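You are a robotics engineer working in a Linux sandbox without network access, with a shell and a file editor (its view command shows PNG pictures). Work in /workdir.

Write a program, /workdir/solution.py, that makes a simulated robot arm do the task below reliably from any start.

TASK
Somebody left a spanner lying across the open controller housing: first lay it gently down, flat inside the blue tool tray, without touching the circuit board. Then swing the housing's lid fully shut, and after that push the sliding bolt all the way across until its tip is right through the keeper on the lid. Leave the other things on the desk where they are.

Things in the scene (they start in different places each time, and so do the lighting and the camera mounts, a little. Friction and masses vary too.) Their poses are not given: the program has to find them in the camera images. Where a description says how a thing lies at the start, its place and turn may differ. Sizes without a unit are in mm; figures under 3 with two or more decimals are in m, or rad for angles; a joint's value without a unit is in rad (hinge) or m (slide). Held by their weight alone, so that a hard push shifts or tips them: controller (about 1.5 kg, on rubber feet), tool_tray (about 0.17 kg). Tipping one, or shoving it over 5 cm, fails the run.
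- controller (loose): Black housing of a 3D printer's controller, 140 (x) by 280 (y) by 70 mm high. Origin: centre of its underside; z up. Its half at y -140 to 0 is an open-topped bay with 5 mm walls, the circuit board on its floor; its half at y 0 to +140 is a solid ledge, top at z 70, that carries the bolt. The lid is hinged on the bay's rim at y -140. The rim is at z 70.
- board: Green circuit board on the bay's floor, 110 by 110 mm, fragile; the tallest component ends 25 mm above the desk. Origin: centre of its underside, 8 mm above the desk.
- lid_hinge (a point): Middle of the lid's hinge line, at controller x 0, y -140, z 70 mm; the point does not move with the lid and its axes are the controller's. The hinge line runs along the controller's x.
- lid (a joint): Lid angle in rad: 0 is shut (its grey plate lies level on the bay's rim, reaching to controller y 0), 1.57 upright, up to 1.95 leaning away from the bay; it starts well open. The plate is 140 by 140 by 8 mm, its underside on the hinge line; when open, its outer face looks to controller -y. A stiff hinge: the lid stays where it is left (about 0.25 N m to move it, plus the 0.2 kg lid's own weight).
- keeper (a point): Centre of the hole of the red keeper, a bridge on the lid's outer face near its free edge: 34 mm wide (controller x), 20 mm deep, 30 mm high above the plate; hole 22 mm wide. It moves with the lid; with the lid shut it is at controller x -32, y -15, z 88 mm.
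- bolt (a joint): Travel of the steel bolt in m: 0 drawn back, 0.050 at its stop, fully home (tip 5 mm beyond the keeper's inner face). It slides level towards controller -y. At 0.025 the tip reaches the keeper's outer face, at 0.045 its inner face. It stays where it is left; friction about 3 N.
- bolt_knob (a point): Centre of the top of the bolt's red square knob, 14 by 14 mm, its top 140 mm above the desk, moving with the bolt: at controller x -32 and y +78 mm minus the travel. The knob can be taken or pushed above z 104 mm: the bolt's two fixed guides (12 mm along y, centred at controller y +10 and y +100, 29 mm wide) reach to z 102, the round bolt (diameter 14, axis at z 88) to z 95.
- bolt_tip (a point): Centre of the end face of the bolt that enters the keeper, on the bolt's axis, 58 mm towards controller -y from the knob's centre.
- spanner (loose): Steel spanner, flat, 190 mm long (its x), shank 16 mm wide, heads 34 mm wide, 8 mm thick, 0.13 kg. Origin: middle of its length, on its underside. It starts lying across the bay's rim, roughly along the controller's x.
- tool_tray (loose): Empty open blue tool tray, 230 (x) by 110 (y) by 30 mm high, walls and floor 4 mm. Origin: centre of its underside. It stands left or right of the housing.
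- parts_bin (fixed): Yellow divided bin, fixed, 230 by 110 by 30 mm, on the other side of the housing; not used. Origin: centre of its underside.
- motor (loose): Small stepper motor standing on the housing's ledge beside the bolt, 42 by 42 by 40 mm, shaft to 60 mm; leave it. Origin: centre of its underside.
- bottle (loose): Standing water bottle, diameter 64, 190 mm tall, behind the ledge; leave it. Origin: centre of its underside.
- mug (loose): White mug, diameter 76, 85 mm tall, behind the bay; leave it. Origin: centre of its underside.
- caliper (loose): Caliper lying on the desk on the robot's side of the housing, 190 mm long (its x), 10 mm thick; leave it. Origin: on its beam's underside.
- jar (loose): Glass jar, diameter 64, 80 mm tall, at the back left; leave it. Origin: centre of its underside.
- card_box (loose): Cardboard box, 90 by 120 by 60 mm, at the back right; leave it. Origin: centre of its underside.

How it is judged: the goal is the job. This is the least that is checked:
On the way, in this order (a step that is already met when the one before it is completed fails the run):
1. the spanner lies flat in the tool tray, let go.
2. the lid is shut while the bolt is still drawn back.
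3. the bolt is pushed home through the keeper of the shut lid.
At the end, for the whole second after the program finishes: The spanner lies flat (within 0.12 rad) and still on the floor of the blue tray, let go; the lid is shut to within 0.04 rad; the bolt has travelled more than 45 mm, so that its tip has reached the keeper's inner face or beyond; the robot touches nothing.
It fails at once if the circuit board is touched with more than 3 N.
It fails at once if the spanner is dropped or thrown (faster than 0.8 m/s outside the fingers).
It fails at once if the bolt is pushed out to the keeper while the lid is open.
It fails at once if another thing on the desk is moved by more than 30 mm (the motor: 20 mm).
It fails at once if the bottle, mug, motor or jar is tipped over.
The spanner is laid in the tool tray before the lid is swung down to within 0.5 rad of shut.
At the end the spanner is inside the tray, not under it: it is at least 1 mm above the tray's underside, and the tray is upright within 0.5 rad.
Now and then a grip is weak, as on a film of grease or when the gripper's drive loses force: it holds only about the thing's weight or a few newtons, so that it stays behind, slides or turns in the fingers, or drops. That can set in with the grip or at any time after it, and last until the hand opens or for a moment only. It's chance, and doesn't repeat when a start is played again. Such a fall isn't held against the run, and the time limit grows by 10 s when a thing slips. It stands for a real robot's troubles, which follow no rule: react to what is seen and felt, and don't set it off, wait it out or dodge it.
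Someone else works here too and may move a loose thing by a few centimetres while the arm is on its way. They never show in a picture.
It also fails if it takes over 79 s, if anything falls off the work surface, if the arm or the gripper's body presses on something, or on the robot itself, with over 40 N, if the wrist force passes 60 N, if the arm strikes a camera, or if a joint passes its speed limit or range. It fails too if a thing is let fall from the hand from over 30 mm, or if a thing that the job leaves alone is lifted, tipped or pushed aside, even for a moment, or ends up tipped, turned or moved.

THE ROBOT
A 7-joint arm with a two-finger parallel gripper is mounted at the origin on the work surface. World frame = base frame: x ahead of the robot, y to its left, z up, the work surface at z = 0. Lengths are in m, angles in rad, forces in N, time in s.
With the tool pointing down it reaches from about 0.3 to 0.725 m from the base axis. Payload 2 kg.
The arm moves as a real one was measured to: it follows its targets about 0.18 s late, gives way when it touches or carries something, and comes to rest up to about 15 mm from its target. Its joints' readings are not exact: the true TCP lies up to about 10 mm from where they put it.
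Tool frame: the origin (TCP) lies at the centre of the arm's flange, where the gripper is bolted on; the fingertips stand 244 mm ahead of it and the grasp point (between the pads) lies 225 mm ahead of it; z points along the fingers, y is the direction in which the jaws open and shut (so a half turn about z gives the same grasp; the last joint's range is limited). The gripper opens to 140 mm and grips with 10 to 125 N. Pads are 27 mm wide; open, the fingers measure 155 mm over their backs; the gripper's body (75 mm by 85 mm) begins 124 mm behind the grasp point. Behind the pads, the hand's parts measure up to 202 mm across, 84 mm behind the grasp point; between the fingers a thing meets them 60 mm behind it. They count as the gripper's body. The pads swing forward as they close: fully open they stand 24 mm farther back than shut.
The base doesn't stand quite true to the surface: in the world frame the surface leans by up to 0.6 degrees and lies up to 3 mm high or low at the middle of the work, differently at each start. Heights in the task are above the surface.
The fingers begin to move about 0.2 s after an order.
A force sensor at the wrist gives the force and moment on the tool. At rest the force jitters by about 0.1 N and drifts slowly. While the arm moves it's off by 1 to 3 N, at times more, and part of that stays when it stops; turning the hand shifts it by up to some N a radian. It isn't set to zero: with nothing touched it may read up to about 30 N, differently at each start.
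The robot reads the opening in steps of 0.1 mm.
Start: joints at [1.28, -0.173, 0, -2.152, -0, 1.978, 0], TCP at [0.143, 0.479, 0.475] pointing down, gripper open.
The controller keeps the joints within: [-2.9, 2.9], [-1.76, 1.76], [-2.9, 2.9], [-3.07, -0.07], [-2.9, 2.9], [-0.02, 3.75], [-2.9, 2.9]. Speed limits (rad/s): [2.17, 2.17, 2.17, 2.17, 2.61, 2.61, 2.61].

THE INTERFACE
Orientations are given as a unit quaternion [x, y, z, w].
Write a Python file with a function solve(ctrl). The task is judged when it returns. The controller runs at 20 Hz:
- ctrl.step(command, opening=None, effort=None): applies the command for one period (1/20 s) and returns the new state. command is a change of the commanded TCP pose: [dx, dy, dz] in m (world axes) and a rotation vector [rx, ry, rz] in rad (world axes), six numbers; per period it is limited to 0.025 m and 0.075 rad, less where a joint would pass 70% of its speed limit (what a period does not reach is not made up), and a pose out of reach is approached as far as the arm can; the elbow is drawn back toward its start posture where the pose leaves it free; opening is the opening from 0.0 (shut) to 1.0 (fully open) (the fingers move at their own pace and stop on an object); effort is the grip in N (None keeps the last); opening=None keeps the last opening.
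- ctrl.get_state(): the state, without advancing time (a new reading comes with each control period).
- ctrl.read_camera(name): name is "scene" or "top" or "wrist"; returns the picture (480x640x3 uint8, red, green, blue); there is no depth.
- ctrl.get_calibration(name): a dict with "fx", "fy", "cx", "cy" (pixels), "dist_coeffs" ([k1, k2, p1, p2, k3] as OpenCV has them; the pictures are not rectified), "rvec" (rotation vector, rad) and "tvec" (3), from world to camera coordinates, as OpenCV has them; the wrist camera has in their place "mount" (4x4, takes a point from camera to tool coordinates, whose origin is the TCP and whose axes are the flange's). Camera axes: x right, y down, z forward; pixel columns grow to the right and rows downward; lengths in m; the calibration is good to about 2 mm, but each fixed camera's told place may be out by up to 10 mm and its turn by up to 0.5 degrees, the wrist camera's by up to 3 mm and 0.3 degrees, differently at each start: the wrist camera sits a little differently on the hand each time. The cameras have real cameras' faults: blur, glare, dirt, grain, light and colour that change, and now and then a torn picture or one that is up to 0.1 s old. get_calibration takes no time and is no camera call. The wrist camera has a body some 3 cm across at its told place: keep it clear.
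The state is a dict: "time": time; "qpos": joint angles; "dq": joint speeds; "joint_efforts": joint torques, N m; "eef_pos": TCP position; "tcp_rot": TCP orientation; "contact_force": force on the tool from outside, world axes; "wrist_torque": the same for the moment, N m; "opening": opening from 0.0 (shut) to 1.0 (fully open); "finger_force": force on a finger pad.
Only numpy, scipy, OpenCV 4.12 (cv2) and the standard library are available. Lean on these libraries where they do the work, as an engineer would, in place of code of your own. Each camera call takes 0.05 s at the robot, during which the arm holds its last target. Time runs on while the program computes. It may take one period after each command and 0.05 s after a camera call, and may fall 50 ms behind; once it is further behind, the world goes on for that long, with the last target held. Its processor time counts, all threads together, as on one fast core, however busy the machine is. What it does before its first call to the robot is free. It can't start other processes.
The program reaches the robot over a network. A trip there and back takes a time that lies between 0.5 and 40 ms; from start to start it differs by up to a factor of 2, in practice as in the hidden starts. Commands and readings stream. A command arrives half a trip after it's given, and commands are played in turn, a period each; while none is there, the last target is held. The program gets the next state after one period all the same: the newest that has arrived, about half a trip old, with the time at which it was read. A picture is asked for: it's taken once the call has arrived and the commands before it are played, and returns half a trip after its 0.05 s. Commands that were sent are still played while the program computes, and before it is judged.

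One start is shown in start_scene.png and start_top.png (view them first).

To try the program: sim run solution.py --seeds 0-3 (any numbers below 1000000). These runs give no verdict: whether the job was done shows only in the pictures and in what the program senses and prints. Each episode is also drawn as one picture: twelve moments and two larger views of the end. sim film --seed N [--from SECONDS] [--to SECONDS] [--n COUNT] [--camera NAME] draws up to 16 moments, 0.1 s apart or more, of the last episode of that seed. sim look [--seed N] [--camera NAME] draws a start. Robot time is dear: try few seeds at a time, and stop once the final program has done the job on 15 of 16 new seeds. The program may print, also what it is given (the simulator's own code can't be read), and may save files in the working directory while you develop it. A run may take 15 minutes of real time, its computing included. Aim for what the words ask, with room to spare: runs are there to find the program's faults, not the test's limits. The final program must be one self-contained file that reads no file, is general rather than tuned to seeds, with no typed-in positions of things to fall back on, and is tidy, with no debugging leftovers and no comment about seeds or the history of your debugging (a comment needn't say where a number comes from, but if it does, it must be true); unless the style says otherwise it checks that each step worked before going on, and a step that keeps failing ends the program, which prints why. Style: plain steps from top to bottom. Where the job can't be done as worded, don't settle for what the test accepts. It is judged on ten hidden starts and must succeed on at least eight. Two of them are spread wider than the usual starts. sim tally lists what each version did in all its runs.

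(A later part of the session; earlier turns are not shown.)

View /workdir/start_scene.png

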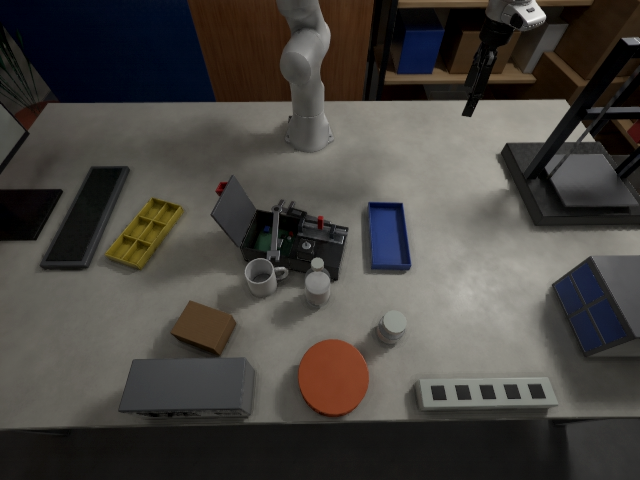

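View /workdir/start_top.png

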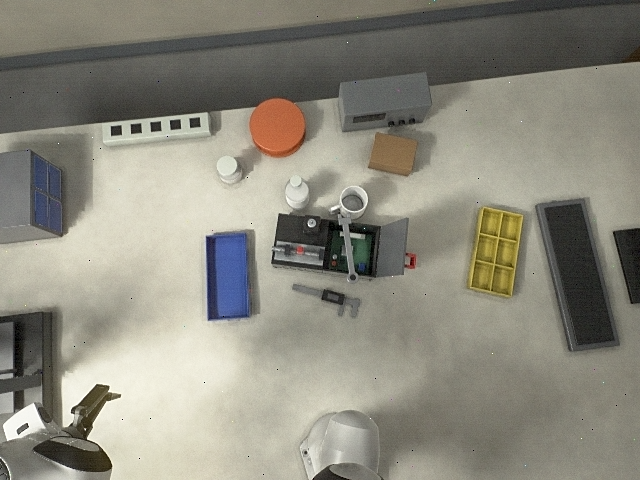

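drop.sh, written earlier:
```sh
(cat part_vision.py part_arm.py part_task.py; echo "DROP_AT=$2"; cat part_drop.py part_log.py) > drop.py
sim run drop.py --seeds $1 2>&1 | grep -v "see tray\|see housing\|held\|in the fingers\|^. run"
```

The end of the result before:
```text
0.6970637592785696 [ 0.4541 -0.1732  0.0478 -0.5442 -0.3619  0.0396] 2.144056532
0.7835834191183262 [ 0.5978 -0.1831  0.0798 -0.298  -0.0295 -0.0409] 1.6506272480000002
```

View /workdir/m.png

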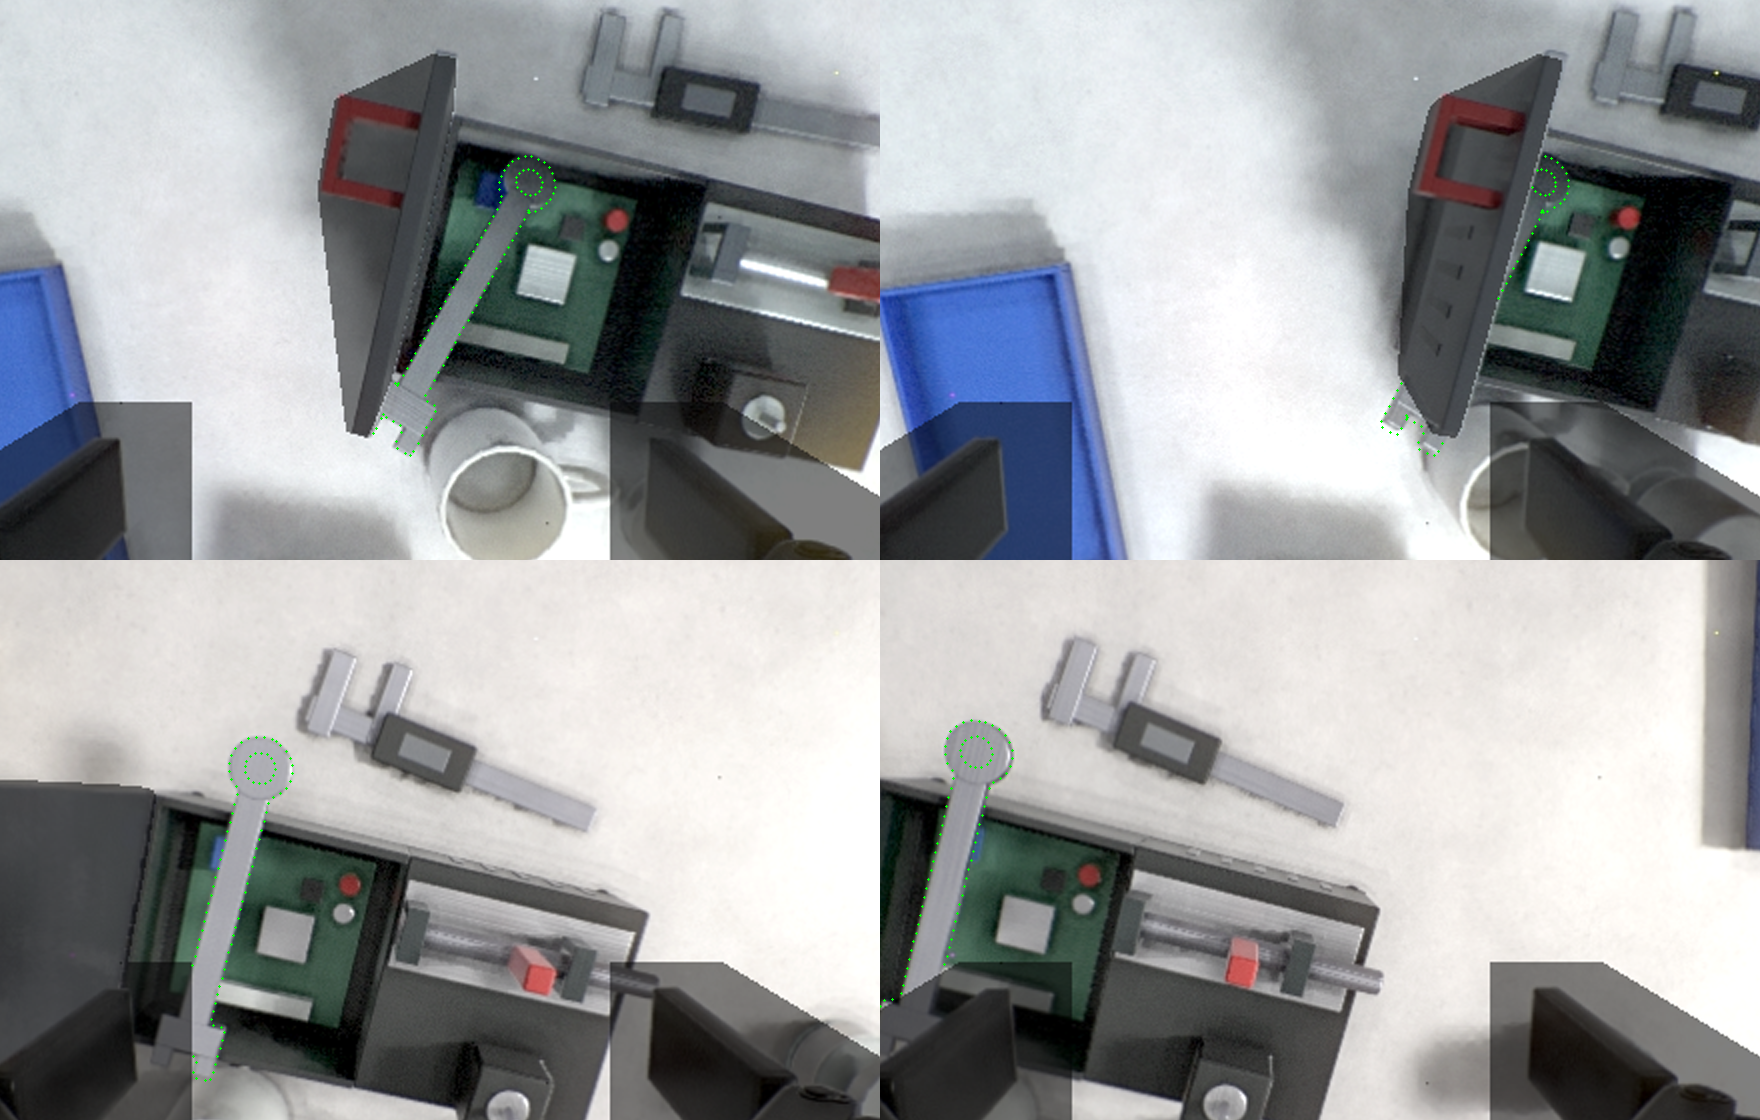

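```bash
cd /workdir; sh drop.sh 13 0.0; sh drop.sh 14 0.8; sh drop.sh 1,4 1.3; sh drop.sh 7,9 1.8; sh drop.sh 12 2.5
```

```text
seed 13: ran (21.69 s, 0.68 s of it while the program computed)
  peaks (forces smoothed over 0.04 s; joint_speed as a share of its limit): {'wrist_N': 3.56, 'joint_speed': 0.52}; upsets: ['tool_tray was moved 32 mm at 13.0 s']
  printed:
    4.12 see spanner 0.8366 [ 0.5133 -0.0957  0.0724 -0.3171  0.      0.    ]
    6.08 see spanner 0.9077 [ 0.5141 -0.0898  0.0726 -0.3033  0.      0.    ]
    7.88 height error 0.0015 [-0.3033  0.      3.1416]
    10.78 grip 0.0128 [ 0.0023  0.001  -0.0022]
    10.78 LETGO [ 0.5166 -0.0895  0.0719]
    17.92 laid True [ 0.     -0.0002  0.0043] [-0.2042  0.      3.1416]
    20.34 see spanner in the tray 0.9388 [ 0.5319 -0.4622  0.0088 -0.1988  0.      0.    ]
    20.34 ends [-0.0954  0.0006  0.0005  0.0946  0.0023  0.0005]
    SPANNER OK
    log 18
seed 13 drawn, picture: /workdir/pics/film_22_13.png
seed 14: ran (34.18 s, 1.94 s of it while the program computed)
  peaks (forces smoothed over 0.04 s; joint_speed as a share of its limit): {'wrist_N': 4.33, 'joint_speed': 0.43}
  printed:
    4.15 see spanner 0.7992 [ 0.5669 -0.0954  0.0716  0.0623  0.      0.    ]
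    6.16 see spanner 0.9358 [ 0.5677 -0.0881  0.0718  0.0779  0.      0.    ]
    7.91 height error 0.003 [0.0779 0.     3.1416]
    10.76 grip 0.0128 [ 0.0014 -0.0003 -0.002 ]
    11.56 LETGO [ 0.566  -0.0874  0.0949]
    Moving the spanner: the spanner slipped out of the fingers.
    12.11 mishap [ 0.5701 -0.0862  0.1644]
    15.93 fallen 0.767 [ 0.5668 -0.0961  0.0791  0.0365 -0.0273  0.0078] [ 0.5665 -0.0872  0.1037] [ 0.5875 -0.018   0.0011 -0.1273 -0.0087 -0.0038  1.666  -0.0021]
    18.09 see spanner 0.9173 [ 0.5676 -0.0897  0.0789  0.0462 -0.0273  0.    ]
    20.39 height error -0.0041 [ 0.0462 -0.0273  3.1416]
    23.24 grip 0.0127 [ 0.0023 -0.0004 -0.002 ]
    30.74 laid True [ 0.0003 -0.      0.0021] [0.044  0.     3.1416]
    32.82 see spanner in the tray 0.9291 [0.5625 0.438  0.0085 0.0397 0.     0.    ]
    32.82 ends [-0.0939  0.0004  0.0003  0.0961  0.0003  0.0003]
    SPANNER OK
    log 19
seed 14 drawn, picture: /workdir/pics/film_23_14.png
seed 1: ran (36.97 s, 3.07 s of it while the program computed)
  peaks (forces smoothed over 0.04 s; joint_speed as a share of its limit): {'wrist_N': 4.55, 'joint_speed': 0.66}
  printed:
    4.44 see spanner 0.8862 [ 0.432  -0.1224  0.0726 -0.0253  0.      0.    ]
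    6.41 see spanner 0.9381 [ 0.4314 -0.1154  0.0723 -0.0175  0.      0.    ]
    8.21 height error 0.0022 [-0.0175  0.      3.1416]
    11.21 grip 0.0128 [ 0.0018 -0.0005 -0.0023]
    12.51 LETGO [ 0.4337 -0.1143  0.1651]
    Moving the spanner: the spanner slipped out of the fingers.
    13.06 mishap [ 0.4666 -0.2139  0.2608]
    17.64 fallen 0.7232 [ 0.4575 -0.152   0.0584  0.1367 -0.4112 -0.0776] [ 0.4367 -0.1189  0.2235] [ 0.459  -0.062   0.0023 -0.2263 -0.0078 -0.0028  1.6364  0.0012]
    20.16 see spanner 0.6131 [ 0.4603 -0.1381  0.0584  0.1238 -0.4112  0.    ]
    21.19 see spanner 0.6082 [ 0.4603 -0.138   0.0584  0.1445 -0.4112  0.    ]
    25.64 grip 0.0134 [ 0.0005 -0.0027 -0.0078]
    32.98 laid True [-0.0001 -0.0003 -0.0006] [0.138  0.     3.1416]
    35.66 see spanner in the tray 0.9283 [ 0.5595 -0.4539  0.0112  0.102   0.      0.    ]
    35.66 ends [-0.0941  0.0012 -0.0002  0.0958 -0.0048 -0.0002]
    SPANNER OK
    log 21
seed 4: ran (33.38 s, 0.98 s of it while the program computed)
  peaks (forces smoothed over 0.04 s; joint_speed as a share of its limit): {'wrist_N': 4.92, 'joint_speed': 0.33}
  printed:
    4.51 see spanner 0.8019 [ 0.613  -0.1656  0.0715 -0.0535  0.      0.    ]
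    6.47 see spanner 0.9162 [ 0.6143 -0.1603  0.0717 -0.0383  0.      0.    ]
    8.03 height error 0.0059 [-0.0383  0.      3.1416]
    10.82 grip 0.0127 [ 0.0012 -0.0003 -0.0016]
    12.12 LETGO [ 0.6152 -0.1578  0.1526]
    Moving the spanner: the spanner slipped out of the fingers.
    12.68 mishap [ 0.6047 -0.0898  0.2569]
    15.99 fallen 0.8005 [ 0.6079 -0.1661  0.0764 -0.2578  0.0021 -0.0107] [ 0.6151 -0.1559  0.204 ] [ 0.636  -0.0993  0.0009 -0.2411 -0.0038 -0.0039  1.6986  0.0049]
    18.21 see spanner 0.9534 [ 0.6087 -0.1602  0.0765 -0.2373  0.0021  0.    ]
    20.01 height error 0.0012 [-0.2373  0.0021  3.1416]
    22.81 grip 0.0127 [ 0.002   0.0002 -0.0018]
    29.65 laid True [ 0.0011 -0.0004  0.0035] [0.1084 0.     3.1416]
    32.02 see spanner in the tray 0.9571 [0.4579 0.3536 0.0093 0.1072 0.     0.    ]
    32.02 ends [-0.0929 -0.0006  0.0004  0.0971  0.0004  0.0004]
    SPANNER OK
    log 20
seed 1 drawn, picture: /workdir/pics/film_25_1.png
seed 4 drawn, picture: /workdir/pics/film_25_4.png
seed 7: ran (18.78 s, 1.08 s of it while the program computed)
  peaks (forces smoothed over 0.04 s; joint_speed as a share of its limit): {'wrist_N': 3.44, 'joint_speed': 0.5}
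  printed:
    4.33 see spanner 0.7753 [ 0.5317 -0.1492  0.0726 -0.2631  0.      0.    ]
    6.29 see spanner 0.8957 [ 0.5327 -0.1423  0.0728 -0.2459  0.      0.    ]
    8.14 height error 0.0015 [-0.2459  0.      3.1416]
    10.99 grip 0.0127 [ 0.0028 -0.0001 -0.0015]
    12.79 LETGO [ 0.509  -0.2386  0.2532]
    Moving the spanner: the spanner slipped out of the fingers.
    13.34 mishap [ 0.4556 -0.4382  0.2396]
    17.35 fallen 0.9027 [ 0.4633 -0.4458  0.0115  0.0752 -0.0058 -0.0255] [ 0.4846 -0.3241  0.2486] [ 0.5707 -0.0925  0.0022 -0.5621 -0.0141 -0.0017  1.8505 -0.0002]
    17.42 ends [-0.0888  0.023   0.0033  0.101   0.0154  0.0044]
    SPANNER OK
    log 22
seed 9: ran (33.74 s, 1.94 s of it while the program computed)
  peaks (forces smoothed over 0.04 s; joint_speed as a share of its limit): {'wrist_N': 7.21, 'joint_speed': 0.36}; upsets: ['tool_tray was moved 22 mm at 18.6 s']
  printed:
    4.17 see spanner 0.9037 [ 0.5664 -0.0892  0.0717  0.2215  0.      0.    ]
    6.14 see spanner 0.9639 [ 0.5675 -0.0823  0.0717  0.2332  0.      0.    ]
    7.94 height error 0.0021 [0.2332 0.     3.1416]
    10.84 grip 0.0127 [ 0.002  -0.001  -0.0016]
    12.64 LETGO [ 0.5621 -0.0235  0.2528]
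    Moving the spanner: the spanner slipped out of the fingers.
    13.19 mishap [0.5167 0.2003 0.2491]
    17.03 fallen 0.7397 [ 0.5281  0.2015 -0.0059 -0.1444 -0.0646  0.2096] [0.5531 0.0599 0.2512] [ 0.557  -0.0239  0.001   0.1421 -0.0005 -0.0039  1.8679  0.0044]
    19.30 see spanner 0.8772 [ 0.5266  0.2103 -0.0057 -0.1104 -0.0646  0.    ]
    21.10 height error 0.009 [-0.1104 -0.0646  3.1416]
    23.85 grip 0.0124 [0.001  0.0007 0.0013]
    29.99 laid True [0.0013 0.0004 0.0058] [0.0896 0.     3.1416]
    32.38 see spanner in the tray 0.9289 [0.4652 0.3669 0.0084 0.0824 0.     0.    ]
    32.38 ends [-0.0918  0.0024 -0.0001  0.0982  0.0016 -0.0001]
    SPANNER OK
    log 23
seed 7 drawn, picture: /workdir/pics/film_27_7.png
seed 9 drawn, picture: /workdir/pics/film_27_9.png
seed 12: ran (18.67 s, 1.12 s of it while the program computed)
  peaks (forces smoothed over 0.04 s; joint_speed as a share of its limit): {'wrist_N': 3.89, 'joint_speed': 0.38}
  printed:
    3.68 see spanner 0.8929 [ 0.4938  0.0188  0.0748 -0.0191  0.      0.    ]
    5.64 see spanner 0.9486 [ 0.4922  0.0253  0.0746 -0.0076  0.      0.    ]
    7.49 height error 0.0003 [-0.0076  0.      3.1416]
    10.39 grip 0.0127 [ 0.0023  0.     -0.0018]
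    12.89 LETGO [ 0.5239 -0.3306  0.2442]
    Moving the spanner: the spanner slipped out of the fingers.
    13.44 mishap [ 0.5389 -0.3625  0.1444]
    17.26 fallen 0.8814 [ 0.527  -0.3653  0.0098 -0.4299  0.0008 -0.0627] [ 0.5267 -0.3599  0.2121] [ 0.5001  0.089   0.0045 -0.0024 -0.009   0.0002  1.8291  0.0005]
    17.32 ends [-0.1043  0.0377 -0.0014  0.0794 -0.011  -0.0015]
    SPANNER OK
    log 24
seed 12 drawn, picture: /workdir/pics/film_28_12.png
```

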